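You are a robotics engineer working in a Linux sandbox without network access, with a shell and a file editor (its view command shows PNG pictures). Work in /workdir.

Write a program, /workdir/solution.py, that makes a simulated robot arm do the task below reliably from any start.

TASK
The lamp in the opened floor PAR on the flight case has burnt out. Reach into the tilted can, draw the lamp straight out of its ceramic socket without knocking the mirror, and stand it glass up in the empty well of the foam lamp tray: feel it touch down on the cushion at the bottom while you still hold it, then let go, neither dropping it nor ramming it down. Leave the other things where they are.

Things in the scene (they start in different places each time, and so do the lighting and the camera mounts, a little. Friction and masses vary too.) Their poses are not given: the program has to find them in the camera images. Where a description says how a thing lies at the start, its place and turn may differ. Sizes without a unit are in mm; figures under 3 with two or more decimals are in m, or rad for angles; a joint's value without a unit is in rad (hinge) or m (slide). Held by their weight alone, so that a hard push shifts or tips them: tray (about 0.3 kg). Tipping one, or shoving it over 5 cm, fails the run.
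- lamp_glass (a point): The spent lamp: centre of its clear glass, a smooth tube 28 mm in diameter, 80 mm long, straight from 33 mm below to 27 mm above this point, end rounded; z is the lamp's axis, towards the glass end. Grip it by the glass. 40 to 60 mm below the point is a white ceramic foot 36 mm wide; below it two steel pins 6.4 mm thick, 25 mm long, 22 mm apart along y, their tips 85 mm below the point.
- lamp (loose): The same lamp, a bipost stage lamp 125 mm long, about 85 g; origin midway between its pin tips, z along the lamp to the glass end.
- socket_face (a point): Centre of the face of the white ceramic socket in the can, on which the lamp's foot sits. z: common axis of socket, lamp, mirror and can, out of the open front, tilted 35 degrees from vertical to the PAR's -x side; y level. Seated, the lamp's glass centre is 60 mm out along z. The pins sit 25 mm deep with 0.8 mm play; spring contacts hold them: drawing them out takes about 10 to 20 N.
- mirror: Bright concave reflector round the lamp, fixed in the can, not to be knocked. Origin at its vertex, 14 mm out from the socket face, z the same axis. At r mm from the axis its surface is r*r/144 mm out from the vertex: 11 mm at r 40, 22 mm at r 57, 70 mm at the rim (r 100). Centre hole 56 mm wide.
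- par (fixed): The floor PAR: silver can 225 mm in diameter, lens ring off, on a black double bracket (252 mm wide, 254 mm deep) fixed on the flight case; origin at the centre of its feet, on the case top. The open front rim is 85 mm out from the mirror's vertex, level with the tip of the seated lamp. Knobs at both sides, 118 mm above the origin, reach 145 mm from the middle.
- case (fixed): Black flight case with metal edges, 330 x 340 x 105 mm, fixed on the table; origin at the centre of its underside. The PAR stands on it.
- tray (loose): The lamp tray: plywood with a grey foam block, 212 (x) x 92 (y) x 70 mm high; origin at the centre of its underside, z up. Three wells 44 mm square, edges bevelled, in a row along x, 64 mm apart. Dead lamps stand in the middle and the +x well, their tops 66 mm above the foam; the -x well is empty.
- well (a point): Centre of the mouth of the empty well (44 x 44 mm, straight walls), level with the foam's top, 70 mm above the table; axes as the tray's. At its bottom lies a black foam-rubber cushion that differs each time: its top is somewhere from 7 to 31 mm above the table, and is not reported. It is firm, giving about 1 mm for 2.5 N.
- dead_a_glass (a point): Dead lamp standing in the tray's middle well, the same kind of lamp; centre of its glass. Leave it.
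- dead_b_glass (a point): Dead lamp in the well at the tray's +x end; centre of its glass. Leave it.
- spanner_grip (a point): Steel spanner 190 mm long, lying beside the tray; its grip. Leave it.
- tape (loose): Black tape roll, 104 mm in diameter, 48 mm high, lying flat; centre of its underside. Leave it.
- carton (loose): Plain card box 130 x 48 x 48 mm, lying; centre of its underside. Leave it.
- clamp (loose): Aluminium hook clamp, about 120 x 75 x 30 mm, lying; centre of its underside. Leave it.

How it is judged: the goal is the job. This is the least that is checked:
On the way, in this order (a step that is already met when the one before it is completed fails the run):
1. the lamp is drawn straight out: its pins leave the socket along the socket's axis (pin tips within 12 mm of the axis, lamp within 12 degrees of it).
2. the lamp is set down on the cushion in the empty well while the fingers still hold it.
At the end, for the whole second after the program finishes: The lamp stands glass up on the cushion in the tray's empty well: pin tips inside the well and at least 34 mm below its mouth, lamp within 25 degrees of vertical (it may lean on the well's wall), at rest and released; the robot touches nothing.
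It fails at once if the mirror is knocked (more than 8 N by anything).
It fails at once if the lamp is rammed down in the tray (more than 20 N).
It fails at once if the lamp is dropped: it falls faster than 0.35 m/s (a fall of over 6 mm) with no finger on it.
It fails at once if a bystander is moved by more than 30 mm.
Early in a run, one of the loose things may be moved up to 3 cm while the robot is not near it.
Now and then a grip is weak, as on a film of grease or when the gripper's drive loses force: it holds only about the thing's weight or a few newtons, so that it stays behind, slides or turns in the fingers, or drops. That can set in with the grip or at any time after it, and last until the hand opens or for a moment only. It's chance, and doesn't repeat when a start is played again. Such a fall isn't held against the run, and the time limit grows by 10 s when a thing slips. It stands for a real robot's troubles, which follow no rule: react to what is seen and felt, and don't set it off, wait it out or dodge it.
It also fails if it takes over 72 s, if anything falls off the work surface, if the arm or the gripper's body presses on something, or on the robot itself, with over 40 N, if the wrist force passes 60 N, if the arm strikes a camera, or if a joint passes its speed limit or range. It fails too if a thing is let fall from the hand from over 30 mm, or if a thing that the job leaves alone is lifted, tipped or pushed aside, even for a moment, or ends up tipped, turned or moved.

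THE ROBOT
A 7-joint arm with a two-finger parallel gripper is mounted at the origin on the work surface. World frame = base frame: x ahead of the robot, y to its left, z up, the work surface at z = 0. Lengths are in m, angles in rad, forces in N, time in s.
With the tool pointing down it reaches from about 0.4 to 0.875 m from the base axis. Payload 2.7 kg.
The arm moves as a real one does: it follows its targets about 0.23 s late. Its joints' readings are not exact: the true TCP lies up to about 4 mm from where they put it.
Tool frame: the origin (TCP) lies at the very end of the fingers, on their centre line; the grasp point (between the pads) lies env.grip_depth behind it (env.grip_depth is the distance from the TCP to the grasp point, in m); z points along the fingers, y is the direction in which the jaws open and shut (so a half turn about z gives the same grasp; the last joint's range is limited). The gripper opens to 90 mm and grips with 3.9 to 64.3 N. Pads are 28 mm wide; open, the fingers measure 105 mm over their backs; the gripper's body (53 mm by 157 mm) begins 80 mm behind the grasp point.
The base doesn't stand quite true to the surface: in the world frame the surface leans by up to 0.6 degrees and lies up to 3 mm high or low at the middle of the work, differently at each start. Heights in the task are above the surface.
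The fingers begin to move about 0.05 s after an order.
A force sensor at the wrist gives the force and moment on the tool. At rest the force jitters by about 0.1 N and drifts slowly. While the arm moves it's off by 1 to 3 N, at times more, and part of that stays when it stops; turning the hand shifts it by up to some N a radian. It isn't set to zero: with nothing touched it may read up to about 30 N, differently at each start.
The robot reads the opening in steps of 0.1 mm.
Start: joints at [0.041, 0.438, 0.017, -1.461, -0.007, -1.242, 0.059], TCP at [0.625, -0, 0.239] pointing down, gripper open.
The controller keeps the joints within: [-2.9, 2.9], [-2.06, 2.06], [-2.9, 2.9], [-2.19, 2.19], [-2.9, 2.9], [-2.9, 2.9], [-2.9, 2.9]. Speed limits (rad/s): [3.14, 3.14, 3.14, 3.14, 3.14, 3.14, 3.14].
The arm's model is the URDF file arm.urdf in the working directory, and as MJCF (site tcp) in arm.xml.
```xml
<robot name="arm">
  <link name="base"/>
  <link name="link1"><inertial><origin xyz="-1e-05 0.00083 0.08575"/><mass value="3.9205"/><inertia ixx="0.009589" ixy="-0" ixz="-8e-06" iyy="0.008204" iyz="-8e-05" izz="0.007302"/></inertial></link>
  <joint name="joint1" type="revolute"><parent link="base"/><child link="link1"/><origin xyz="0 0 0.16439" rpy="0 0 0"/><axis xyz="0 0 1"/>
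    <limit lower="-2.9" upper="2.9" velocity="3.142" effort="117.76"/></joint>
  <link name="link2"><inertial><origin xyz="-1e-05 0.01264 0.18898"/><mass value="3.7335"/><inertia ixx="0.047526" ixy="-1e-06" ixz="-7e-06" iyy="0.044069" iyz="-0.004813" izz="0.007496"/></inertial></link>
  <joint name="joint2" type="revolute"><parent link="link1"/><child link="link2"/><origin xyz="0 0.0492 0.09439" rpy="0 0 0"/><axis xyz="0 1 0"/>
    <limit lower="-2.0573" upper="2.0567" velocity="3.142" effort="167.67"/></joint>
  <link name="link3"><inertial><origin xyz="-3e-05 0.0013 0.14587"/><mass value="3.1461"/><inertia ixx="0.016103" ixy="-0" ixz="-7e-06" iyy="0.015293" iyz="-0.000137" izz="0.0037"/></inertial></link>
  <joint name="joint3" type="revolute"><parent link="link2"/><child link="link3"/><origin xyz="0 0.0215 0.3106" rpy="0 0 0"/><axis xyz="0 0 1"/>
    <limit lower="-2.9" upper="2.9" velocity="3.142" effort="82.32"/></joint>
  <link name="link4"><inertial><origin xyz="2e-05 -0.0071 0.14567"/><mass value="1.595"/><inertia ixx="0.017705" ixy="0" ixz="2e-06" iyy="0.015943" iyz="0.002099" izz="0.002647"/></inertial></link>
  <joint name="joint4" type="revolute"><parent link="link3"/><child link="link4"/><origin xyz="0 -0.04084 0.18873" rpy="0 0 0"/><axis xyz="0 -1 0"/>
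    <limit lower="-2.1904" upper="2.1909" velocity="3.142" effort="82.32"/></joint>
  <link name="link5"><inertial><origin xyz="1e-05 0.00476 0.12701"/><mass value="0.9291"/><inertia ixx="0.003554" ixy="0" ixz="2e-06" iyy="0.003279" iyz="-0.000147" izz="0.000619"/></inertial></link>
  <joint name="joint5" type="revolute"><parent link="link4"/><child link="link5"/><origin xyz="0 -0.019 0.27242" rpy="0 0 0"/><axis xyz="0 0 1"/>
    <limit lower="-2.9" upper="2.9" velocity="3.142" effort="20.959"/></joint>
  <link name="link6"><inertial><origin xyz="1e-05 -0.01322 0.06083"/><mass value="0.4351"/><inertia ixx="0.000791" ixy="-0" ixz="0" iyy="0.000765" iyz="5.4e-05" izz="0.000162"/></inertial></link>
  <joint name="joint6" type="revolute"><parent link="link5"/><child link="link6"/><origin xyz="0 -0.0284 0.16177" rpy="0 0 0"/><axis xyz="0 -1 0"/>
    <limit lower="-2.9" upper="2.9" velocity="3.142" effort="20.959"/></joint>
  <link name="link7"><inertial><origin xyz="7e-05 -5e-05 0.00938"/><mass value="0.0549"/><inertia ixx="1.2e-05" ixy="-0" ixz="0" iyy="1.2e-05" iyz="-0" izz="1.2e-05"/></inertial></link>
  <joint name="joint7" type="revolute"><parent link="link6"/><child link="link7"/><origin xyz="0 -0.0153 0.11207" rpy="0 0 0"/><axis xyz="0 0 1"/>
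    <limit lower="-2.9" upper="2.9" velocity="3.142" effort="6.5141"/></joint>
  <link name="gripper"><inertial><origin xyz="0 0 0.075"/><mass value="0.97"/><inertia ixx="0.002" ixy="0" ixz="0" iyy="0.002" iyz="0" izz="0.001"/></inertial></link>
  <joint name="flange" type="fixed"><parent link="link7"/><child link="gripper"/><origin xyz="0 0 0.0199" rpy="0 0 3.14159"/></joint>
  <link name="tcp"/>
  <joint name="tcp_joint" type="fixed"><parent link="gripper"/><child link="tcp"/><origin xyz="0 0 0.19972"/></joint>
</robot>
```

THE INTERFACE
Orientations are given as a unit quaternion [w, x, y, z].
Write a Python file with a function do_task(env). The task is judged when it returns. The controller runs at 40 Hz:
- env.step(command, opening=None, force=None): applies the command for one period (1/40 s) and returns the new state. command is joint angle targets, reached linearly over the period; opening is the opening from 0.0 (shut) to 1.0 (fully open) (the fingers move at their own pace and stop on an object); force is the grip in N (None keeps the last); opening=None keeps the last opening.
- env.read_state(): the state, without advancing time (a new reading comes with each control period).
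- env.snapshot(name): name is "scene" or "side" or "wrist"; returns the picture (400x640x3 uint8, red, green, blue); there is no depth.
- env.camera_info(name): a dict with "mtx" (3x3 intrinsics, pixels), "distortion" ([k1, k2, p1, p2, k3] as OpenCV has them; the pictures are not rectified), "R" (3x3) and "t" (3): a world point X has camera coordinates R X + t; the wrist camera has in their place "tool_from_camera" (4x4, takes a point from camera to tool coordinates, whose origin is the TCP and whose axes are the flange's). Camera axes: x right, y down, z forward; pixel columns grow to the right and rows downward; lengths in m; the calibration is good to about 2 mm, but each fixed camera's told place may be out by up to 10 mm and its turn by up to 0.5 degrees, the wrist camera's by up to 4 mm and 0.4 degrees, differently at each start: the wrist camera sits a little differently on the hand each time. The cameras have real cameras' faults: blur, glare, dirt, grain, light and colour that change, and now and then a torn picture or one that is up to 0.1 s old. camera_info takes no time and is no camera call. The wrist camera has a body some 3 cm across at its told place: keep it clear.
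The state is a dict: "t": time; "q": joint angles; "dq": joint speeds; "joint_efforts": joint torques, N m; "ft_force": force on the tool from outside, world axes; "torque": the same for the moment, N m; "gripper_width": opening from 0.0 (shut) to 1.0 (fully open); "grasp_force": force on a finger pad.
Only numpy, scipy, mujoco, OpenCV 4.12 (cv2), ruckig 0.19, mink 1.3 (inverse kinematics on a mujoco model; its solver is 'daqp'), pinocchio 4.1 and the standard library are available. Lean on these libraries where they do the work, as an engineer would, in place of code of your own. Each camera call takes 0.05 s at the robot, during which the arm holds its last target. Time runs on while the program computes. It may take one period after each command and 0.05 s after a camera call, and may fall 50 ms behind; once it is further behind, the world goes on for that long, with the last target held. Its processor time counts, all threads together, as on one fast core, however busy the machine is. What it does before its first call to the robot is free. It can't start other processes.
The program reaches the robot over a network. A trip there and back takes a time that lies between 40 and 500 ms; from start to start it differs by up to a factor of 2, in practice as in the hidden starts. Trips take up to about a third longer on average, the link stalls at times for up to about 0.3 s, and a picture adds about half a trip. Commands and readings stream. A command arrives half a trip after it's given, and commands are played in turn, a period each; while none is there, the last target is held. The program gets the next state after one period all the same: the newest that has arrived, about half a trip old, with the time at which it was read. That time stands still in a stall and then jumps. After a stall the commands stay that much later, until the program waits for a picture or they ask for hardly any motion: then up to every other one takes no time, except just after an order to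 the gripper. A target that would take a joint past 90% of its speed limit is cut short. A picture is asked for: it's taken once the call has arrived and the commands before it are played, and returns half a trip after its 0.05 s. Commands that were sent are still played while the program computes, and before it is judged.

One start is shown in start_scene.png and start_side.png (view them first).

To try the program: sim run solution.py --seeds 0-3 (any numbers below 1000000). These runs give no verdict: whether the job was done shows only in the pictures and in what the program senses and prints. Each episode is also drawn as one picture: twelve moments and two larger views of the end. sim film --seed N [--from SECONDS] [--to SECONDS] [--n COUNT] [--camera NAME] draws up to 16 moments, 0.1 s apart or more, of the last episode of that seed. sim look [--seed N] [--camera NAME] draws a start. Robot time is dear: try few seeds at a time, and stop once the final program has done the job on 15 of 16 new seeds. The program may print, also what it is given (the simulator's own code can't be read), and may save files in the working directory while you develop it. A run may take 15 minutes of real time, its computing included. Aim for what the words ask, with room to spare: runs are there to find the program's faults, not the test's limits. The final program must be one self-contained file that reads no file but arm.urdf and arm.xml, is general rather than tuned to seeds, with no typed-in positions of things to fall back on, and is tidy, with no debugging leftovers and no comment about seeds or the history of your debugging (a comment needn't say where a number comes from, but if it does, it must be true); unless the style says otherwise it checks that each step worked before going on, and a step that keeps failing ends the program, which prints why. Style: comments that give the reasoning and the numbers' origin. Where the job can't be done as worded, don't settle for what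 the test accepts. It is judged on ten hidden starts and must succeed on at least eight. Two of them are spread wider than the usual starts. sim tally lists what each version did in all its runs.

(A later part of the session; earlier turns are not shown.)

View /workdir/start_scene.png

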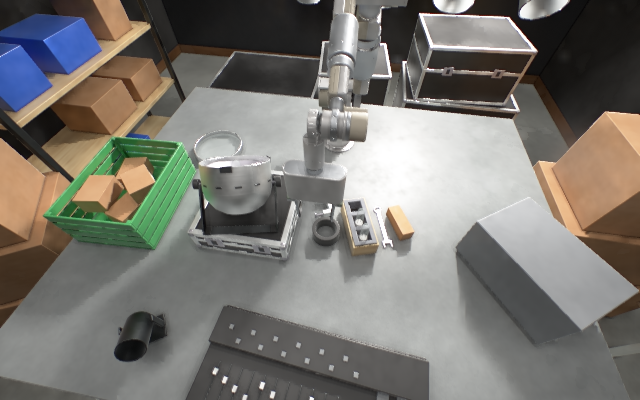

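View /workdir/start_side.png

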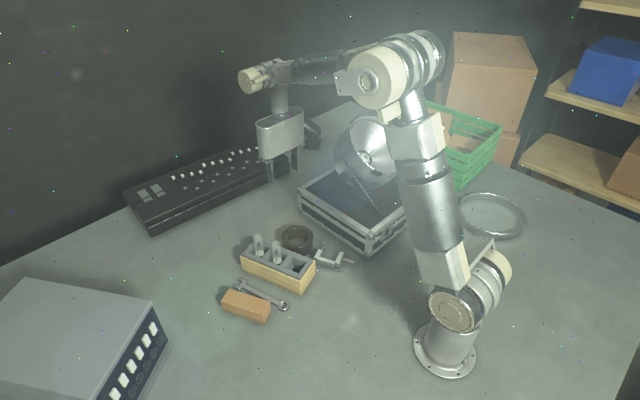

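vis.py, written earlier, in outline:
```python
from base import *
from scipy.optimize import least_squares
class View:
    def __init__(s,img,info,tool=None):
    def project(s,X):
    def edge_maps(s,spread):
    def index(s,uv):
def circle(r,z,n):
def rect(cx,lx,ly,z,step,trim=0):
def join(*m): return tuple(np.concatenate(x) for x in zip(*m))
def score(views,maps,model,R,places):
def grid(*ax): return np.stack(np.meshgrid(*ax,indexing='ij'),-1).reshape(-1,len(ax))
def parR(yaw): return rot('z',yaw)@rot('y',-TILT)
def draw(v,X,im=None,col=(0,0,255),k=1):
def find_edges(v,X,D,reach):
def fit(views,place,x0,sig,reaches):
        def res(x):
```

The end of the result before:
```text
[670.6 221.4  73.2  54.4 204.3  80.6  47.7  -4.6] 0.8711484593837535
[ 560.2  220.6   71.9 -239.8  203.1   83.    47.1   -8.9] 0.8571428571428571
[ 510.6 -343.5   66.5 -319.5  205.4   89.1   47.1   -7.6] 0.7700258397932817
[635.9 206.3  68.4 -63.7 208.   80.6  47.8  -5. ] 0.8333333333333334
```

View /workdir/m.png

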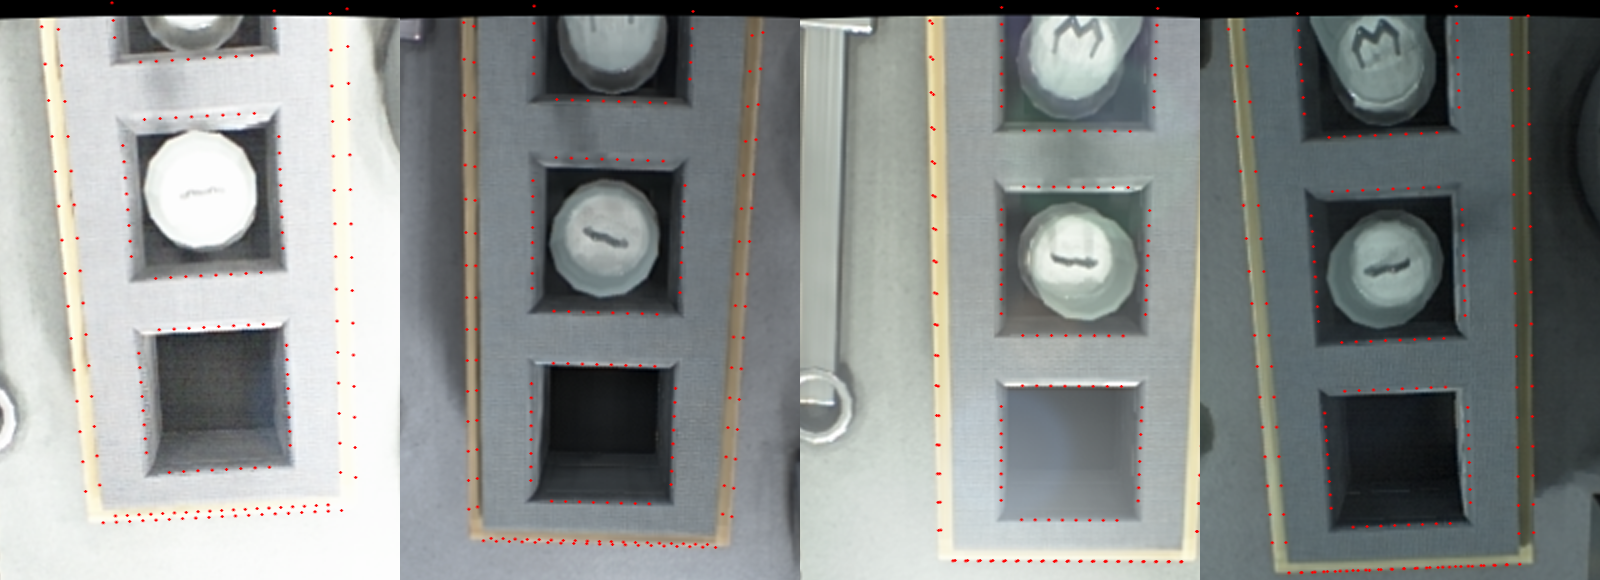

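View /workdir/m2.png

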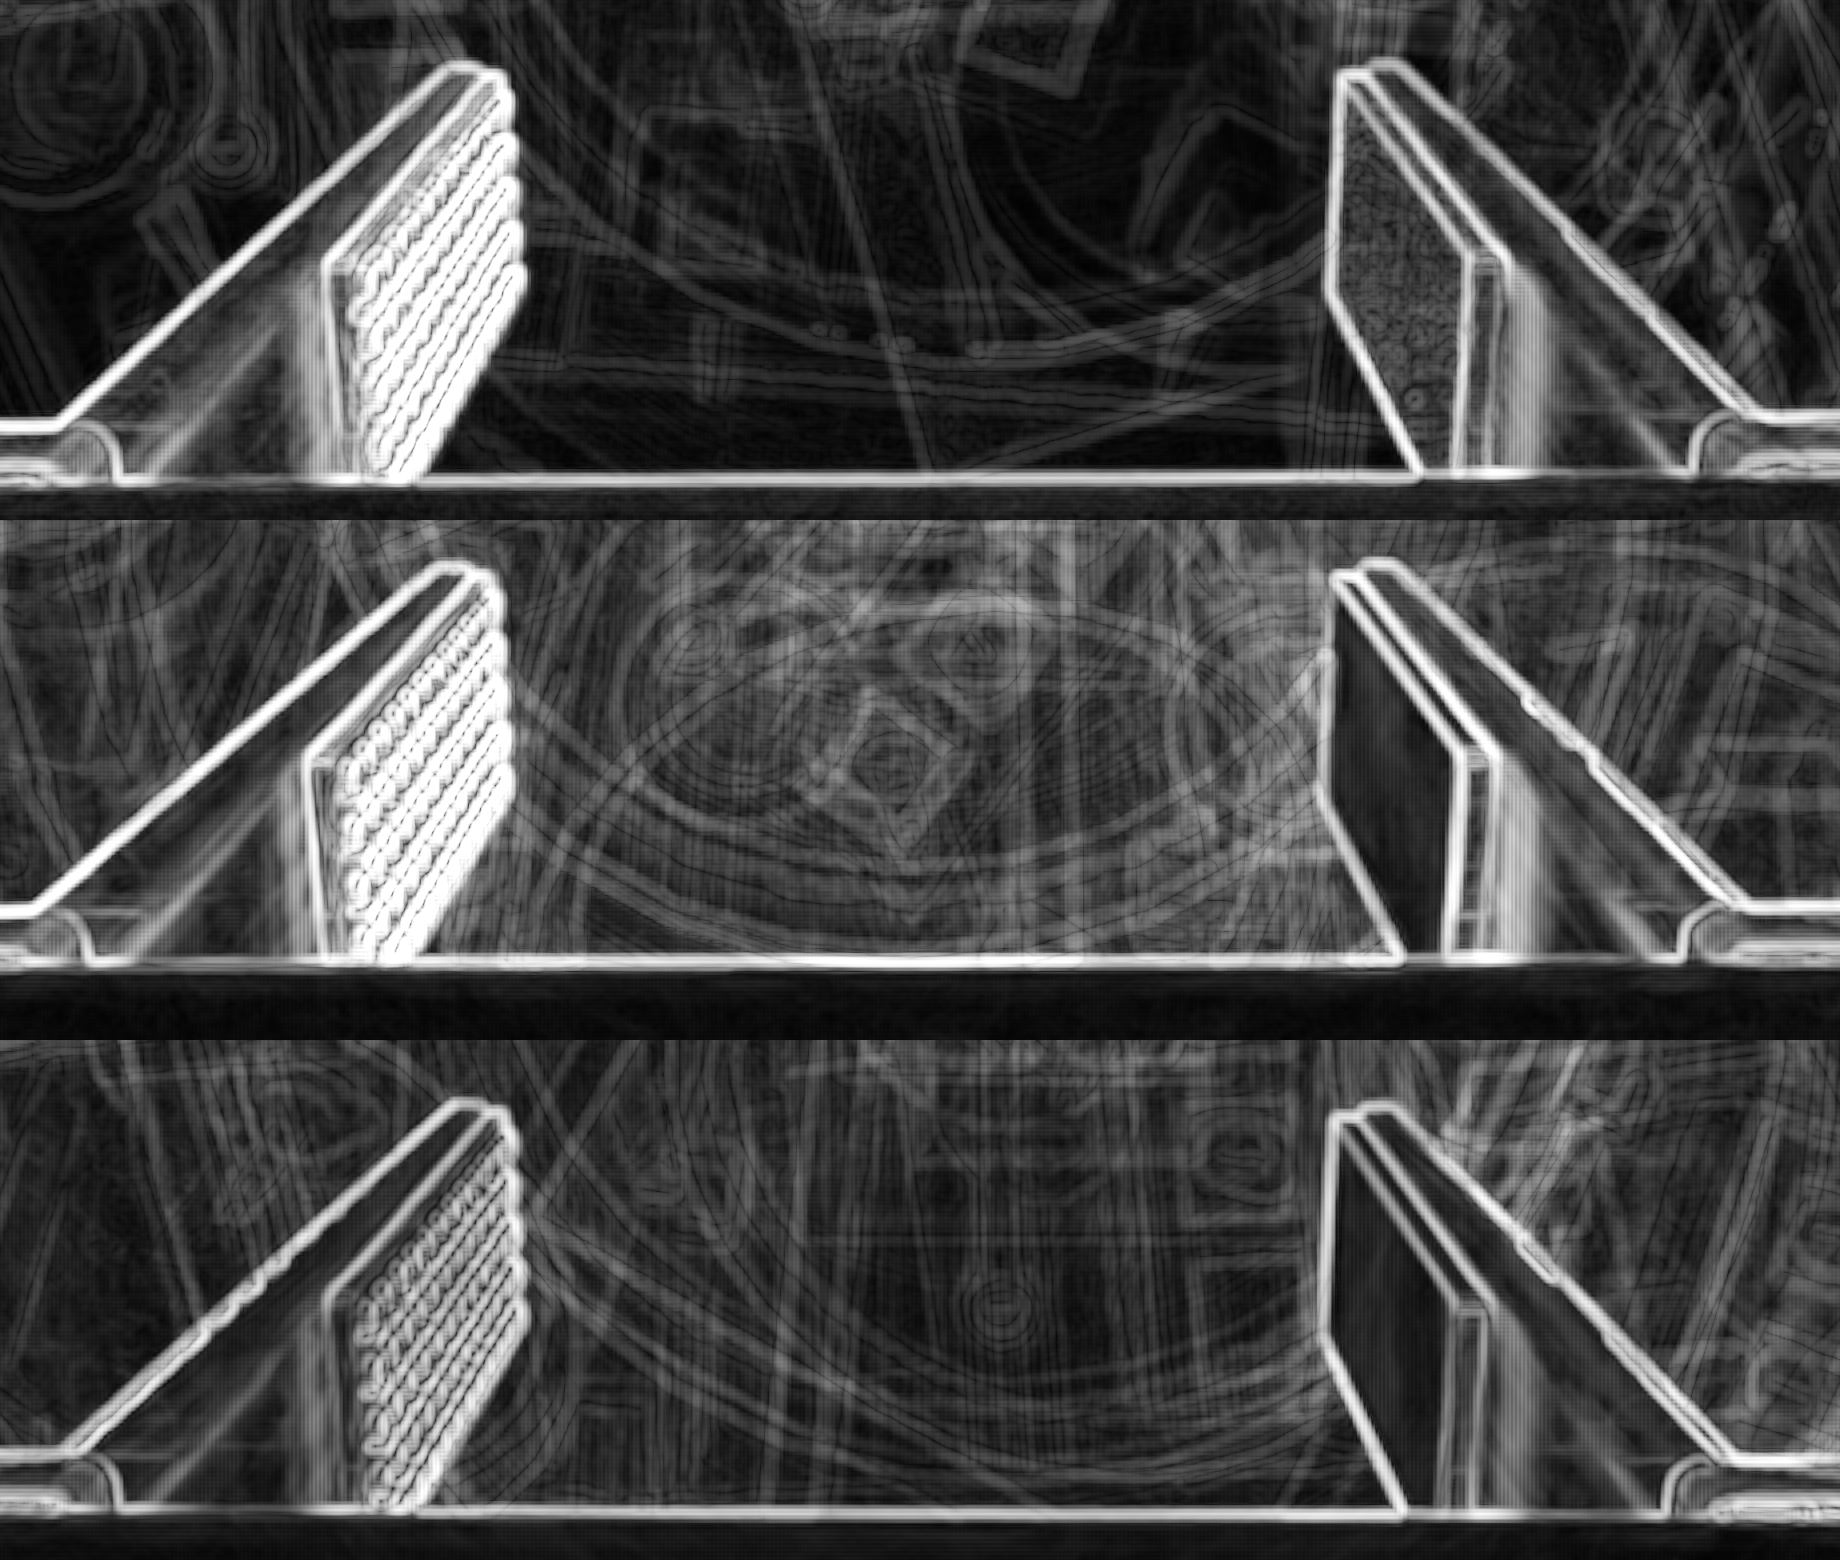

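```bash
cd /workdir; cat > t5.py <<'E'
from vis import *
import pickle,glob
np.set_printoptions(precision=1,suppress=True,linewidth=160)
info=pickle.load(open('data/c_111203.pkl','rb'))[0][2][2]
O=np.array([[(447,64),(58,425),(1399,64),(1756,415),(1339,73),(1331,292),(1468,260),(1506,262),(327,265)],
[(436,47),(33,389),(1394,44),(1742,386),(1333,55),(1322,272),(1459,231),(1496,235),(309,240)],
[(451,63),(72,413),(1394,66),(1732,420),(1335,76),(1324,292),(1455,262),(1486,265),(330,260)]])
O=(O+.5)/4-.5+[80,230]
def res(x):
    a=x[:3];b=x[3:6];w,y,z0,z1,yb=x[6:11];m=[1,-1,1]
    X=np.array([a*m,b*m,a,b,[w,y,z0],[-w,y,z0],[w,y,z1],[w,yb,z1],[w,-yb,z1]])/1e3;r=[]
    for o,e in zip(O,x[11:].reshape(3,6)):
        T=info['tool_from_camera'];R=Rotation.from_rotvec(e[3:]/1e3).as_matrix()@T[:3,:3]
        h=(X-T[:3,3]-e[:3]/1e3)@R@info['mtx'].T
        r+=[((h[:,:2]/h[:,2:]-o)/.5).ravel(),e/[2,2,2,3.5,3.5,3.5]]
    return np.r_[np.concatenate(r),(y-45)/.5,a[2]/.5,(a[1]-52.5)/1,(b[0]-a[0])/3]
s=least_squares(res,np.r_[12,52,0,12,52,-70,11,45,0,-45,48,np.zeros(18)]);print(s.x[:11],s.x[11:].reshape(3,6),s.fun,sep='\n')
a=Arm(None)
for rim in ([.42,-.15],[.45,.15],[.42,-.3],[.72,-.38],[.72,.35],[.5,.4]):
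  for yaw in (-.5,0,.5):
    o=[]
    for d in (.14,-.06):
        R=parR(yaw);T=pose(R@DOWN,[*rim,.278]+R@[0,0,d]);q=np.array([0.04,.36,0,-.96,0,-1.82,0.06]);A=a.fk(q)
        for u in np.linspace(0,1,40): q=a.ik(mink.SE3.from_matrix(A).interpolate(mink.SE3.from_matrix(T),u).as_matrix(),q)
        o+=[q,(np.linalg.norm((a.fk(q)-T)[:3,3])*1e3).round(1),np.degrees(Rotation.from_matrix(a.fk(q)[:3,:3].T@T[:3,:3]).magnitude()).round(1)]
    print(rim,yaw,*o)
E
python3 t5.py
```

```text
[ 13.2  51.7   0.   12.7  56.3 -74.5  12.6  44.7  -2.  -49.5  47.4]
[[ 1.8 -2.1  0.5 -3.3 -0.3  2.6]
 [-0.9 -0.5  0.6  0.2  1.8  3.1]
 [ 3.1 -1.1 -1.7  2.7 -2.8 -2.2]]
[ 0.1  1.1  0.2 -0.7  1.  -0.6 -0.4  0.7  0.7  0.8 -0.9 -0.5  1.1  0.2 -0.9 -0.8 -0.7 -0.   0.9 -1.1  0.2 -0.9 -0.1  0.7  0.1 -0.5  0.6  0.7  0.1 -0.4  0.7
 -0.3 -0.  -0.2  0.1  0.6  0.1  1.6 -1.3 -0.5 -0.5 -1.2 -0.4 -0.2  0.3  0.   0.5  0.9  0.8  0.4 -1.1  0.3  0.   0.2 -0.7 -0.7 -0.6  0.8 -1.1 -0.3  0.4  0.6
  1.7 -0.9  0.7 -0.1  1.5 -0.6 -0.8  0.8 -0.8 -0.6 -0.6  0.1 -0.8 -0.2]
[0.42, -0.15] -0.5 [ 0.8 -0.6 -0.4 -2.2 -0.7 -1.2  1.1] 7.8 0.9 [ 1.1  0.4 -1.4 -2.2  0.6 -0.4 -0.1] 0.6 0.0
[0.42, -0.15] 0 [-0.1 -0.5 -0.3 -2.1  0.1 -1.  -0.4] 0.0 0.0 [ 0.5  0.  -0.9 -2.2  0.5 -0.4 -0.7] 0.3 0.0
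[0.42, -0.15] 0.5 [-0.4 -0.2 -0.4 -1.8  0.5 -1.3 -1.4] 0.0 0.0 [-0.4  0.1 -0.2 -2.1  0.8 -0.9 -1.6] 0.0 0.0
[0.45, 0.15] -0.5 [ 0.6 -0.2  0.3 -2.  -0.6 -1.3  1.6] 0.0 0.0 [ 1.1  0.1 -0.4 -2.2 -0.8 -0.8  1.7] 0.1 0.0
[0.45, 0.15] 0 [ 0.7 -0.4  0.1 -2.2 -0.5 -1.   0.9] 1.6 0.2 [ 1.7  0.3 -1.2 -2.2 -0.1 -0.4  0.7] 0.3 0.0
[0.45, 0.15] 0.5 [ 0.3 -0.5 -0.  -2.1  0.2 -0.9 -0.3] 0.0 0.0 [ 1.   0.  -0.7 -2.2  0.3 -0.4 -0.4] 0.2 0.0
[0.42, -0.3] -0.5 [-0.3 -0.4 -0.2 -2.1 -0.1 -0.8  0. ] 0.0 0.0 [-0.4  0.1 -0.2 -2.1  0.2 -0.3 -0.2] 0.0 0.0
[0.42, -0.3] 0 [-0.5 -0.1 -0.4 -1.8  0.5 -1.1 -1.1] 0.0 0.0 [-0.6  0.1 -0.2 -2.   0.7 -0.7 -1.3] 0.0 0.0
[0.42, -0.3] 0.5 [-0.8  0.1 -0.3 -1.6  0.7 -1.5 -1.7] 0.0 0.0 [-0.7  0.2 -0.2 -1.9  0.8 -1.1 -1.8] 0.0 0.0
[0.72, -0.38] -0.5 [-0.3  0.3 -0.1 -1.5 -0.  -0.8  0.1] 0.0 0.0 [-0.4  0.6 -0.1 -1.4  0.  -0.5  0.1] 0.0 0.0
[0.72, -0.38] 0 [-0.6  0.3 -0.  -1.4  0.4 -1.  -0.8] 0.0 0.0 [-0.6  0.6  0.1 -1.4  0.4 -0.7 -0.8] 0.0 0.0
[0.72, -0.38] 0.5 [-0.8  0.6  0.1 -1.   0.6 -1.4 -1.3] 0.0 0.0 [-0.7  0.7  0.1 -1.1  0.5 -1.1 -1.3] 0.0 0.0
[0.72, 0.35] -0.5 [ 0.8  0.5 -0.  -1.2 -0.6 -1.3  1.4] 0.0 0.0 [ 0.7  0.7 -0.1 -1.3 -0.6 -1.   1.4] 0.0 0.0
[0.72, 0.35] 0 [ 0.7  0.3  0.  -1.5 -0.5 -0.9  0.9] 0.0 0.0 [ 0.7  0.6 -0.1 -1.5 -0.5 -0.6  0.9] 0.0 0.0
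[0.72, 0.35] 0.5 [ 0.4  0.2  0.1 -1.6 -0.  -0.8  0. ] 0.0 0.0 [ 0.5  0.5  0.  -1.5 -0.  -0.5  0. ] 0.0 0.0
[0.5, 0.4] -0.5 [ 1.   0.3  0.2 -1.5 -0.7 -1.5  1.8] 0.0 0.0 [ 0.9  0.4  0.  -1.7 -0.7 -1.1  1.8] 0.0 0.0
[0.5, 0.4] 0 [ 0.9  0.   0.2 -1.8 -0.6 -1.1  1.4] 0.0 0.0 [ 0.9  0.3  0.  -1.9 -0.8 -0.7  1.5] 0.0 0.0
[0.5, 0.4] 0.5 [ 0.7 -0.1  0.2 -1.9 -0.3 -0.8  0.5] 0.0 0.0 [ 0.8  0.3 -0.  -1.9 -0.4 -0.4  0.7] 0.0 0.0
```

```bash
cd /workdir; cat > solution.py <<'E'
"""Draw the spent lamp out of the floor PAR and stand it in the tray's empty well."""
import cv2
import mink
import mujoco
import numpy as np
import ruckig
from scipy.optimize import least_squares
from scipy.spatial.transform import Rotation

cv2.setNumThreads(1)  # processor time is charged for all threads together

# ---- Figures from the task description (m, rad, s) ----
DT = 1 / 40
STROKE = 0.090
CAN_TILT = np.radians(35)
RIM_TO_SOCKET = 0.085 + 0.014
PIN_LENGTH = 0.025
FOOT_TOP = 0.045        # along the lamp, from the pin tips
GLASS_CENTRE = 0.085    # likewise
GLASS_WIDTH = 0.028
FOAM_TOP = 0.070
WELL_PITCH = 0.064
CUSHION_DEPTHS = (FOAM_TOP - 0.031, FOAM_TOP - 0.007)  # below the well's mouth

# ---- The PAR's build, measured in the camera pictures ----
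RIM_HEIGHT = 0.278      # centre of the can's rim above the table
RIM_TO_CASE = 0.035     # from there to the case's centre, along the PAR's x

# The rim's top is 0.34 m high and the lamp hangs 0.075 m below the TCP.
TRAVEL_HEIGHT = 0.46
DOWN = np.diag([1.0, -1.0, -1.0, 1.0])  # turns a z-up frame into a tool pointing at it


class Failure(Exception):
    """A step did not work and cannot be put right."""


# ------------------------------------------------------------------ geometry

def shift(x=0.0, y=0.0, z=0.0):
    T = np.eye(4)
    T[:3, 3] = x, y, z
    return T


def turn(x=0.0, y=0.0, z=0.0):
    """Rotation by the rotation vector (x, y, z)."""
    T = np.eye(4)
    T[:3, :3] = cv2.Rodrigues(np.array([x, y, z], float))[0]
    return T


def upright(x, y, z, yaw, tilt=0.0):
    """A frame turned about the vertical, then leaning towards its own -x."""
    return shift(x, y, z) @ turn(z=yaw) @ turn(y=-tilt)


def at_height(T, z):
    return shift(z=z - T[2, 3]) @ T


def span(half, step):
    n = round(half / step)
    return np.arange(-n, n + 1) * step


def grid(*axes):
    return np.stack(np.meshgrid(*axes, indexing="ij"), -1).reshape(-1, len(axes))


# --------------------------------------------------------------- edge models
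# A model has one row per edge point: place (3), direction (3) and polarity:
# +1 if the outside of the contour is the brighter, -1 if the darker, 0 if either.

def line(a, b, n, polarity=0):
    a, b = np.array(a, float), np.array(b, float)
    points = a + (np.arange(n)[:, None] + 0.5) / n * (b - a)
    return np.c_[points, np.tile([*(b - a) / np.linalg.norm(b - a), polarity], (n, 1))]


def circle(r, z, n, polarity=0):
    a = np.arange(n) * 2 * np.pi / n
    c, s, one = np.cos(a), np.sin(a), np.ones(n)
    return np.c_[r * c, r * s, z * one, -s, c, 0 * one, polarity * one]


def rectangle(x, length, width, z, step, polarity=0):
    corners = np.array([(x + i * length / 2, j * width / 2, z)
                        for i, j in ((1, -1), (1, 1), (-1, 1), (-1, -1), (1, -1))])
    return np.vstack([line(a, b, max(2, round(np.linalg.norm(b - a) / step)), polarity)
                      for a, b in zip(corners, corners[1:])])


def placed(T, model):
    R = T[:3, :3]
    return np.hstack([model[:, :3] @ R.T + T[:3, 3], model[:, 3:6] @ R.T, model[:, 6:]])


WELLS = (-WELL_PITCH, 0.0, WELL_PITCH)

# For the fixed cameras: the can's rim and the metal frame round the case's top
# (about 20 mm wide in the pictures). Origin at the rim's centre, z vertical.
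PAR_OUTLINE = np.vstack([
    placed(turn(y=-CAN_TILT), circle(0.1125, 0, 28)),
    rectangle(RIM_TO_CASE, 0.33, 0.34, 0.105 - RIM_HEIGHT, 0.08),
    rectangle(RIM_TO_CASE, 0.29, 0.30, 0.105 - RIM_HEIGHT, 0.10)])
TRAY_OUTLINE = np.vstack([rectangle(0, 0.212, 0.092, 0, 0.03)]
                         + [rectangle(x, 0.046, 0.046, 0, 0.02) for x in WELLS])

# For the wrist camera. The can, from the rim's centre: both sides of the rim's bright
# bead (3.4 mm wide in the pictures), the mirror's rim and the mirror's hole. The hole
# lies 80 mm deeper than the rim, which is what fixes the axis' direction.
CAN_EDGES = np.vstack([
    circle(0.1108, 0, 70, +1), circle(0.1142, 0, 70, -1),
    circle(0.0997, -0.015, 70, +1), circle(0.028, -0.0796, 60)])
# The tray, from the middle of the foam's top: plywood, foam, and each well's bevel at
# its top and bottom. The plywood's thickness and the bevel are read from the pictures.
TRAY_EDGES = np.vstack(
    [rectangle(0, 0.212, 0.092, -0.006, 0.008), rectangle(0, 0.201, 0.081, 0, 0.008)]
    + [rectangle(x, 0.049, 0.049, 0, 0.008) for x in WELLS]
    + [rectangle(x, 0.044, 0.044, -0.003, 0.008, +1) for x in WELLS])
# The open fingers in the tool frame, triangulated from wrist pictures: their backs,
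# the rear ends of the pads, and three sides of the smooth pad's face.
FINGER_EDGES = np.vstack(
    [line((0.0132, s * 0.0517, 0), (0.0127, s * 0.0563, -0.0745), 20) for s in (-1, 1)]
    + [line((0.0126, s * 0.0474, -0.0495), (-0.002, s * 0.0474, -0.0495), 8) for s in (-1, 1)]
    + [line((s * 0.0126, 0.0447, -0.002), (s * 0.0126, 0.0447, -0.03), 8) for s in (-1, 1)]
    + [line((0.0126, 0.0447, -0.002), (-0.0126, 0.0447, -0.002), 10)])

# What the hand hides in the rectified wrist picture (pixels), open and holding the lamp.
OPEN_HAND = np.array([(0, 325), (70, 325), (178, 234), (218, 234), (218, 310), (198, 333),
                      (412, 333), (396, 310), (396, 234), (438, 234), (530, 325),
                      (640, 325), (640, 400), (0, 400)])
FULL_HAND = np.array([(0, 325), (190, 325), (250, 234), (262, 195), (356, 195), (370, 234),
                      (420, 325), (640, 325), (640, 400), (0, 400)])


# -------------------------------------------------------------------- vision

class View:
    """A rectified picture with its camera's pose. Only edges are used, since the
    exposure ranges from nearly black to burnt out."""
    BINS = 8  # edge directions told apart

    def __init__(self, picture, info):
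        self.K = np.asarray(info["mtx"], float)
        distortion = np.asarray(info["distortion"], float)
        rectified = cv2.undistort(picture, self.K, distortion)
        self.image = cv2.GaussianBlur(rectified.astype(np.float32), (0, 0), 0.8)
        filled = cv2.undistort(np.ones(picture.shape[:2], np.uint8), self.K, distortion)
        self.filled = cv2.erode(filled, np.ones((9, 9), np.uint8), borderValue=0)
        self.tool = None  # a wrist picture's tool pose
        self._edges = None

    def seen_from(self, camera, hidden=None):
        """Set the camera's pose in the frame of interest, and a polygon to ignore."""
        self.P = self.K @ np.linalg.inv(camera)[:3]
        self.valid = self.filled.copy()
        if hidden is not None:
            cv2.fillPoly(self.valid, [hidden], 0)
        return self

    def project(self, points):
        P = self.P.astype(points.dtype)
        h = points @ P[:, :3].T + P[:, 3]
        return h[..., :2] / np.maximum(h[..., 2:], 1e-3)

    def index(self, uv):
        rows, columns = self.valid.shape
        return (np.clip(uv[..., 1] + 0.5, 0, rows - 1).astype(int),
                np.clip(uv[..., 0] + 0.5, 0, columns - 1).astype(int))

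    def edge_maps(self, blur):
        """Per direction, how much more edge there is than in the neighbourhood, so that
        clutter scores nothing. Strength saturates a little above the picture's grain."""
        if self._edges is None:
            log = np.log(self.image + 25)
            gx, gy = (cv2.Sobel(log, -1, *d, scale=1 / 8) for d in ((1, 0), (0, 1)))
            mean = np.full(3, 1 / 3, np.float32)
            xx, yy, xy = (gx * gx) @ mean, (gy * gy) @ mean, (gx * gy) @ mean
            energy = xx + yy + 1e-9
            strength = self.filled * energy / (energy + max(6 * np.median(energy), 1.5e-4))
            angles = np.arange(self.BINS, dtype=np.float32) * 2 * np.pi / self.BINS
            self._edges = [
                strength * np.maximum(((xx - yy) * np.cos(a) + 2 * xy * np.sin(a)) / energy, 0) ** 2
                for a in angles]
        return np.stack([cv2.GaussianBlur(e, (0, 0), blur) - 0.7 * cv2.blur(e, (21, 21))
                         for e in self._edges]) * self.valid

    def match(self, maps, points, directions):
        """Mean edge evidence for each set of model points (sets x points x 3)."""
        points = points.astype(np.float32)
        uv = self.project(points)
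        t = self.project(points + 0.003 * directions.astype(np.float32)) - uv
        bins = np.rint(np.arctan2(t[..., 0], -t[..., 1]) * self.BINS / np.pi).astype(int)
        return maps[(bins % self.BINS, *self.index(uv))].mean(-1)

    def nearest_edges(self, model, reach):
        """For each model point, the best edge within `reach` pixels across the contour:
        its place, the contour's normal, whether one was found and whether it is in view."""
        uv = self.project(model[:, :3])
        along = self.project(model[:, :3] + 0.001 * model[:, 3:6]) - uv
        along /= np.linalg.norm(along, axis=1, keepdims=True)
        normal = along[:, ::-1] * [-1, 1]
        offsets = span(reach + 1, 0.5)
        across = uv[:, None] + offsets[:, None] * normal[:, None]
        profile = np.mean([cv2.remap(self.image, (across + a * along[:, None]).astype(np.float32),
                                     None, cv2.INTER_LINEAR) for a in (-2, 0, 2)], axis=0)
        change = profile[:, 2:] - profile[:, :-2]
        slope = np.linalg.norm(change, axis=2) * (change.sum(2) * model[:, 6:] >= 0)
        left, mid, right, offsets = slope[:, :-2], slope[:, 1:-1], slope[:, 2:], offsets[2:-2]
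        peaks = (mid > left) & (mid >= right) & (mid > 2.0)
        merit = peaks * np.sqrt(mid) * np.exp(-1.5 * (offsets / reach) ** 2)
        best = np.arange(len(uv)), merit.argmax(1)
        bend = np.minimum(left[best] - 2 * mid[best] + right[best], -1e-6)
        offset = offsets[best[1]] + 0.25 * (left[best] - right[best]) / bend  # parabola's top
        visible = self.valid[self.index(uv)] > 0
        return uv + offset[:, None] * normal, normal, visible & peaks[best], visible


def search(views, model, places, yaws, blur, count=1):
    """Try the model at every place and yaw; the `count` best (x, y, z, yaw), 8 cm apart."""
    scores = np.zeros((len(yaws), len(places)))
    for view in views:
        maps = view.edge_maps(blur)
        for row, yaw in zip(scores, yaws):
            turned = placed(turn(z=yaw), model)
            row += view.match(maps, places[:, None] + turned[:, :3], turned[:, 3:6])
    found = []
    for _ in range(count):
        i, j = np.unravel_index(scores.argmax(), scores.shape)
        found.append(np.r_[places[j], yaws[i]])
        scores[:, np.linalg.norm(places - places[j], axis=1) < 0.08] = -np.inf
    return found


def refine(views, model, frame, start, sigma, reaches=(5, 3, 3)):
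    """Fit the parameters of frame(*x) to the nearest edges, `sigma` being how far they may
    be expected to lie from `start`. Also gives the share of the visible model points that
    end within a pixel of an edge."""
    start, sigma = np.array(start, float), np.array(sigma, float)

    def misses(x):
        points = placed(frame(*x), model)[:, :3]
        return np.concatenate([((view.project(points) - edge) * normal).sum(1)[found]
                               for view, (edge, normal, found, _) in zip(views, edges)])

    x = start
    for reach in reaches:
        edges = [view.nearest_edges(placed(frame(*x), model), reach) for view in views]
        for _ in range(2):
            weight = 0.5 / np.hypot(1, 3 * misses(x) / reach)  # Cauchy: stray edges count little
            x = least_squares(lambda p: np.r_[weight * misses(p), (p - start) / sigma],
                              x, x_scale=sigma, max_nfev=3).x
    visible = sum(e[3].sum() for e in edges)
    return x, (np.abs(misses(x)) < 1).sum() / max(visible, len(model) / 4)


# ----------------------------------------------------------------------- arm

class Arm:
    """Cartesian motion and sensing. `target` is the commanded tool pose."""

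    def __init__(self, env):
        model = mujoco.MjModel.from_xml_path("arm.xml")
        self.kinematics = mink.Configuration(model)
        self.reach = mink.FrameTask("tcp", "site", position_cost=1.0, orientation_cost=0.3)
        # The spare degree of freedom keeps the elbow up (joint 3 near zero).
        self.posture = mink.PostureTask(model, cost=[0, 0, 2e-3, 0, 6e-4, 0, 0])
        self.posture.set_target(np.zeros(7))
        self.limits = [mink.ConfigurationLimit(model, min_distance_from_limits=0.04)]
        self.env = env
        self.state = env.read_state()
        self.q = np.array(self.state["q"])
        self.target = self.tool

    @property
    def tool(self):
        """The measured tool pose."""
        self.kinematics.update(np.array(self.state["q"]))
        return self.kinematics.get_transform_frame_to_world("tcp", "site").as_matrix()

    @property
    def force(self):
        return np.array(self.state["ft_force"])

    @property
    def width(self):
        return self.state["gripper_width"] * STROKE

    def step(self, target=None):
        """One control period towards `target`, or more if a joint would pass 2 rad/s."""
        previous = self.q
        if target is not None:
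            self.kinematics.update(self.q)
            self.reach.set_target(mink.SE3.from_matrix(target))
            for _ in range(2):
                change = mink.solve_ik(self.kinematics, [self.reach, self.posture], 1.0, "daqp",
                                       damping=1e-4, limits=self.limits)
                self.kinematics.integrate_inplace(change, 1.0)
            self.q, self.target = self.kinematics.q.copy(), target
        periods = 1 + int(np.abs(self.q - previous).max() / (2.0 * DT))
        for q in np.linspace(previous, self.q, periods + 1)[1:]:
            self.state = self.env.step(q)

    def path(self, goal, speed, acceleration):
        """Jerk-limited poses along the straight line to `goal`; 1 rad counts as 0.3 m."""
        start = self.target
        offset = goal[:3, 3] - start[:3, 3]
        rotation = Rotation.from_matrix(start[:3, :3].T @ goal[:3, :3]).as_rotvec()
        length = max(np.linalg.norm(offset), 0.3 * np.linalg.norm(rotation), 1e-5)
        order, profile = ruckig.InputParameter(1), ruckig.Trajectory(1)
        order.current_position, order.target_position = [0.0], [length]
        order.max_velocity, order.max_acceleration = [speed], [acceleration]
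        order.max_jerk = [8 * acceleration]
        ruckig.Ruckig(1).calculate(order, profile)
        for t in np.arange(DT, profile.duration + DT, DT):
            u = profile.at_time(min(t, profile.duration))[0][0] / length
            yield shift(*u * offset) @ start @ turn(*u * rotation)

    def move(self, goal, speed=0.45, acceleration=1.0):
        for pose in self.path(goal, speed, acceleration):
            self.step(pose)

    def settle(self):
        """Wait, at most 1.5 s, until the readings show the arm has caught up."""
        calm = 0
        for _ in range(60):
            self.step()
            calm = calm + 1 if np.abs(self.state["q"] - self.q).max() < 0.002 else 0
            if calm == 3:
                break

    def mean_force(self, periods=8):
        readings = []
        for _ in range(periods):
            self.step()
            readings.append(self.force)
        return np.mean(readings, axis=0)

    def order_fingers(self, width, force=None):
        self.state = self.env.step(self.q, opening=width / STROKE, force=force)

    def fingers(self, width, force=None):
        """Order an opening and wait until the fingers have stood still for 0.15 s. The
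        readings' own clock is used, so that a stalled link doesn't pass for a stop."""
        self.order_fingers(width, force)
        last, since = self.width, self.state["t"] + 0.5  # the order has to get there first
        while self.state["t"] < since + 0.15:
            self.step()
            if abs(self.width - last) > 0.0003:
                last, since = self.width, self.state["t"]


# ----------------------------------------------------------------------- job

class Job:
    def __init__(self, env):
        self.env = env
        self.arm = Arm(env)
        self.camera = np.array(env.camera_info("wrist")["tool_from_camera"], float)
        self.open_views = []
        self.tips = GLASS_CENTRE - env.grip_depth

    def fixed_view(self, name):
        info = self.env.camera_info(name)
        camera_from_world = shift(*info["t"])
        camera_from_world[:3, :3] = info["R"]
        return View(self.env.snapshot(name), info).seen_from(np.linalg.inv(camera_from_world))

    def wrist_view(self):
        self.arm.settle()
        picture = self.env.snapshot("wrist")
        self.arm.step()
        view = View(picture, self.env.camera_info("wrist"))
        view.tool = self.arm.tool
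        return view

    def in_world(self, views, hand=OPEN_HAND):
        return [view.seen_from(view.tool @ self.camera, hand) for view in views]

    def calibrate(self, views):
        told = np.array(self.env.camera_info("wrist")["tool_from_camera"], float)
        views = [view.seen_from(told) for view in views]
        steps = span(0.006, 0.00075)
        start = search(views, FINGER_EDGES, grid(steps, steps, steps[::2]), [0.0], 1.2)[0]
        error, quality = refine(views, FINGER_EDGES, shift, start[:3], [0.003] * 3, (2, 2))
        print('cal',error,quality)
        self.camera = shift(*-error) @ told

    def fit_tray(self, views, guess, hand=OPEN_HAND):
        views = self.in_world(views, hand)
        steps = span(0.048, 0.003)
        x = search(views[-1:], TRAY_EDGES[::3], guess[:3] + grid(steps, steps, [0]), guess[3] + span(0.24, 0.03), 2.5)[0]
        steps = span(0.004, 0.001)
        x = search(views, TRAY_EDGES, x[:3] + grid(steps, steps, span(.004,.002)), x[3] + span(0.02, 0.01), 1.0)[0]
        x, quality = refine(views, TRAY_EDGES, upright, x, [0.005, 0.005, 0.003, 0.05], (3,2,2))
        print('tray',x,quality,self.arm.state['t'])
        return x, quality

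    def fit_can(self, views, guess):
        views = self.in_world(views)
        steps = span(0.03, 0.003)
        x = search(views[-1:], placed(turn(y=-CAN_TILT), CAN_EDGES[::3]), guess[:3] + grid(steps, steps, span(0.009, 0.003)), guess[3] + span(0.18, 0.03), 2.5)[0]
        x, quality = refine(views, CAN_EDGES, upright, [*x, CAN_TILT], [0.01, 0.01, 0.01, 0.1, 0.007], (6,4,3,3))
        print('can',x,quality,self.arm.state['t'])
        return x, quality

    def run(self):
        arm = self.arm
        arm.move(at_height(arm.target, 0.5))
        arm.settle()
        views = [self.fixed_view(name) for name in ("scene", "side")]
        pars = search(views, PAR_OUTLINE, grid(np.arange(0.33, 0.85, 0.011), span(0.55, 0.011), [RIM_HEIGHT]), span(0.8, 0.1), 2.0, 3)
        trays = search(views, TRAY_OUTLINE, grid(np.arange(0.33, 0.88, 0.008), span(0.55, 0.008), [FOAM_TOP]), span(0.8, 0.1), 1.3, 3)
        print(pars, trays)
        tray, can = trays[0], pars[0]
        tv = []
        arm.move(at_height(upright(*tray) @ shift(-WELL_PITCH) @ DOWN, TRAVEL_HEIGHT))
        for h in (0.22, 0.12):
            arm.move(upright(*tray) @ shift(-WELL_PITCH, 0, h) @ DOWN)
            tv.append(self.wrist_view())
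            tray, q = self.fit_tray(tv, tray)
        self.calibrate(tv)
        arm.move(at_height(arm.target, TRAVEL_HEIGHT))
        cv = []
        for h in (0.14, 0.04):
            arm.move(upright(*can[:4], CAN_TILT) @ shift(z=h) @ DOWN)
            cv.append(self.wrist_view())
            can, q = self.fit_can(cv, can)
        self.calibrate(tv+cv)
        can, q = self.fit_can(cv, can)
        tray, q = self.fit_tray(tv, tray)
        grasp = upright(*can) @ shift(z=self.tips - PIN_LENGTH - RIM_TO_SOCKET) @ DOWN
        arm.order_fingers(0.05, 10)
        arm.move(grasp @ shift(z=-0.07))
        arm.move(grasp, 0.06)
        self.wrist_view()
        zero = arm.mean_force()
        R = grasp[:3,:3]
        arm.fingers(0, 10)
        print('closed', arm.width, R.T @ (arm.mean_force() - zero))
        arm.fingers(0, 50)
        print('closed', arm.width, R.T @ (arm.mean_force() - zero))
        self.wrist_view()
        arm.move(grasp @ shift(z=-0.035), 0.015)
        self.wrist_view()
        arm.move(grasp @ shift(z=-0.16), 0.15, 0.6)
        arm.move(at_height(arm.target @ turn(y=-CAN_TILT), TRAVEL_HEIGHT), 0.3, .6)
        well = upright(*tray) @ shift(-WELL_PITCH)
        arm.move(at_height(well @ DOWN, TRAVEL_HEIGHT), .4,.7)
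        arm.move(well @ shift(-0.0, z=0.12) @ DOWN,.4,.7)
        tray, q = self.fit_tray([self.wrist_view()], tray, FULL_HAND)
        self.fixed_view('side'); self.fixed_view('scene')
        well = upright(*tray) @ shift(-WELL_PITCH)
        arm.move(well @ shift(z=self.tips+0.01) @ DOWN,.1)
        arm.move(well @ shift(z=self.tips-0.03) @ DOWN,.015)
        arm.settle(); zero = arm.mean_force()
        for pose in arm.path(well @ shift(z=self.tips-0.068) @ DOWN, 0.005, .1):
            arm.step(pose)
            if (arm.force-zero)[2] > 2.5: break
        print('depth', well[2,3]+self.tips-arm.tool[2,3])
        arm.move(at_height(arm.target, arm.tool[2,3]))
        self.wrist_view()
        print(arm.mean_force()-zero)
        arm.fingers(0.055)
        arm.move(well @ shift(z=0.12) @ DOWN,.1)
        self.wrist_view()


def do_task(env):
    try:
        Job(env).run()
    except Failure as reason:
        print("Stopped:", reason)
E
cat > rec.py <<'E'

import pickle as _p, traceback as _tb
_inner=do_task
class _Rec:
    def __init__(s,e): s.e=e; s.log=[]; s.pics=[]; s.grip_depth=e.grip_depth
    def read_state(s): return s.e.read_state()
    def camera_info(s,n): return s.e.camera_info(n)
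    def step(s,q,opening=None,force=None):
        st=s.e.step(q,opening=opening,force=force); s.log.append((np.array(q),opening,force,st)); return st
    def snapshot(s,n):
        im=s.e.snapshot(n); s.pics.append((n,im,s.e.camera_info(n),s.e.read_state())); return im
def do_task(env):
    np.set_printoptions(precision=4,suppress=True,linewidth=200)
    r=_Rec(env)
    try: _inner(r)
    except Exception: print(_tb.format_exc())
    finally:
        name='data/r_%d.pkl'%(abs(r.pics[0][2]['t'][0])*1e6); print(name)
        _p.dump((r.log,r.pics),open(name,'wb'))
E
cat > go.sh <<'E'
cat solution.py rec.py > dev.py; sim run dev.py --seeds $1 | grep -v drawn, | tee -a runs.log
E
sh go.sh 0-3; python3 -c "import matplotlib"
```

```text
seed 0: ran (44.93 s, 3.29 s of it while the program computed)
  peaks (forces smoothed over 0.04 s; joint_speed as a share of its limit): {'wrist_N': 10.83, 'joint_speed': 0.44}
  printed:
    [array([ 0.517, -0.341,  0.278, -0.1  ]), array([ 0.451, -0.44 ,  0.278, -0.4  ]), array([ 0.517, -0.253,  0.278,  0.2  ])] [array([0.658, 0.224, 0.07 , 0.1  ]), array([ 0.522, -0.16 ,  0.07 , -0.1  ]), array([ 0.602, -0.168,  0.07 , -0.1  ])]
    tray [0.6697 0.2208 0.0719 0.052 ] 0.6051502145922747 6.8
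    tray [0.6711 0.2212 0.0739 0.0552] 0.6158940397350994 8.575
    cal [-0.0018  0.0018 -0.0049] 0.7378048780487805
    can [ 0.5386 -0.3487  0.2765 -0.1385  0.6115] 0.6300813008130082 13.0417
    can [ 0.539  -0.3484  0.2772 -0.1475  0.6178] 0.5469483568075117 14.95
    cal [-0.0019  0.0018 -0.0007] 0.8810975609756098
    can [ 0.5369 -0.3476  0.2811 -0.1614  0.6162] 0.5319148936170213 14.95
    tray [0.6721 0.2233 0.071  0.0547] 0.5912087912087912 14.95
    closed 0.02779955357142857 [-0.0089  0.428  -0.0773]
    closed 0.02720491071428571 [-0.0185  0.1452 -0.6359]
    tray [0.6731 0.2236 0.074  0.0531] 0.6871165644171779 31.275
    depth 0.043967268429076806
    [1.8846 0.7025 5.4723]
    data/r_111203.pkl
seed 1: ran (44.08 s, 3.42 s of it while the program computed)
  peaks (forces smoothed over 0.04 s; joint_speed as a share of its limit): {'wrist_N': 10.28, 'joint_speed': 0.51}
  printed:
    [array([ 0.605, -0.253,  0.278,  0.1  ]), array([0.583, 0.077, 0.278, 0.   ]), array([ 0.33 , -0.308,  0.278,  0.3  ])] [array([ 0.642,  0.2  ,  0.07 , -0.1  ]), array([ 0.562,  0.208,  0.07 , -0.1  ]), array([ 0.682, -0.128,  0.07 ,  0.1  ])]
    tray [ 0.6353  0.2056  0.067  -0.0643] 0.7451737451737451 6.8417
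    tray [ 0.6352  0.2065  0.067  -0.066 ] 0.5755693581780539 8.6417
    cal [-0.0013 -0.0021 -0.0002] 0.8353658536585366
    can [ 0.6052 -0.2501  0.2787  0.0073  0.6067] 0.6682027649769585 12.7833
    can [ 0.6052 -0.2503  0.279   0.0216  0.6086] 0.5835411471321695 14.6667
    cal [-0.0012 -0.0021 -0.0002] 0.8384146341463414
    can [ 0.6052 -0.2502  0.2791  0.0202  0.6083] 0.58 14.6667
    tray [ 0.6361  0.2045  0.0667 -0.0614] 0.5797101449275363 14.6667
    closed 0.02779955357142857 [-0.0297  0.1146 -0.1858]
    closed 0.02720491071428571 [-0.3918 -0.5989 -3.09  ]
    tray [ 0.6359  0.2044  0.068  -0.0625] 0.6851851851851852 30.0417
    depth 0.0465030668277841
    [1.8915 0.688  5.051 ]
    data/r_78732.pkl
seed 2: ran (49.74 s, 3.42 s of it while the program computed)
  peaks (forces smoothed over 0.04 s; joint_speed as a share of its limit): {'wrist_N': 11.47, 'joint_speed': 0.42}
  printed:
    [array([ 0.583,  0.22 ,  0.278, -0.1  ]), array([ 0.462, -0.539,  0.278,  0.2  ]), array([ 0.462, -0.429,  0.278, -0.2  ])] [array([ 0.522, -0.328,  0.07 , -0.3  ]), array([ 0.722,  0.328,  0.07 , -0.1  ]), array([ 0.562, -0.256,  0.07 , -0.4  ])]
    tray [ 0.5102 -0.3444  0.0653 -0.3169] 0.6846153846153846 6.95
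    tray [ 0.5104 -0.3438  0.0654 -0.3167] 0.5640495867768595 8.6583
    cal [-0.0024  0.0011  0.0013] 0.8292682926829268
    can [ 0.5777  0.2152  0.2828 -0.1237  0.615 ] 0.719626168224299 12.9583
    can [ 0.5774  0.2151  0.2831 -0.1109  0.6181] 0.6522842639593909 14.7583
    cal [-0.0023  0.0011  0.0012] 0.8414634146341463
    can [ 0.5775  0.2151  0.2829 -0.1102  0.618 ] 0.6522842639593909 14.7583
    tray [ 0.5133 -0.3439  0.0655 -0.319 ] 0.5805785123966942 14.7583
    closed 0.02779955357142857 [-0.8815 -2.1998 -6.4842]
    closed 0.027650892857142857 [-0.3436 -2.9215  0.7632]
    tray [ 0.5135 -0.343   0.066  -0.3148] 0.656441717791411 31.4833
    depth 0.06663330509943821
    [-0.2701 -0.1451 -0.0237]
    data/r_131653.pkl
seed 3: ran (43.43 s, 3.54 s of it while the program computed)
  peaks (forces smoothed over 0.04 s; joint_speed as a share of its limit): {'wrist_N': 13.03, 'joint_speed': 0.57}
  printed:
    [array([ 0.495, -0.209,  0.278,  0.1  ]), array([ 0.528, -0.44 ,  0.278,  0.2  ]), array([ 0.473, -0.132,  0.278,  0.3  ])] [array([ 0.562,  0.216,  0.07 , -0.2  ]), array([ 0.514,  0.12 ,  0.07 , -0.4  ]), array([ 0.442,  0.256,  0.07 , -0.4  ])]
    tray [ 0.5601  0.2202  0.0668 -0.2365] 0.7198443579766537 6.9
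    tray [ 0.5601  0.2205  0.067  -0.2389] 0.6125 8.725
    cal [ 0.0005  0.0007 -0.0016] 0.9085365853658537
    can [ 0.4887 -0.2047  0.2758 -0.0072  0.6134] 0.69377990430622 12.9
    can [ 0.4913 -0.1989  0.2745 -0.1204  0.6069] 0.33589743589743587 14.8
    cal [ 0.0006  0.0007 -0.0017] 0.8536585365853658
    can [ 0.4886 -0.2048  0.2767 -0.0045  0.6195] 0.537467700258398 14.8
    tray [ 0.5595  0.2214  0.0648 -0.2395] 0.6424116424116424 14.8
    closed 0.02779955357142857 [-0.3777 -1.6576 -3.6428]
    closed 0.02720491071428571 [ 0.2931 -2.9354 -1.7723]
    tray [ 0.5597  0.2218  0.0659 -0.2362] 0.6419753086419753 29.6417
    depth 0.0493349003912166
    [-1.9236 -1.8708 10.6883]
    data/r_126233.pkl
4 run
Traceback (most recent call last):
  File "<string>", line 1, in <module>
    import matplotlib
ModuleNotFoundError: No module named 'matplotlib'
```

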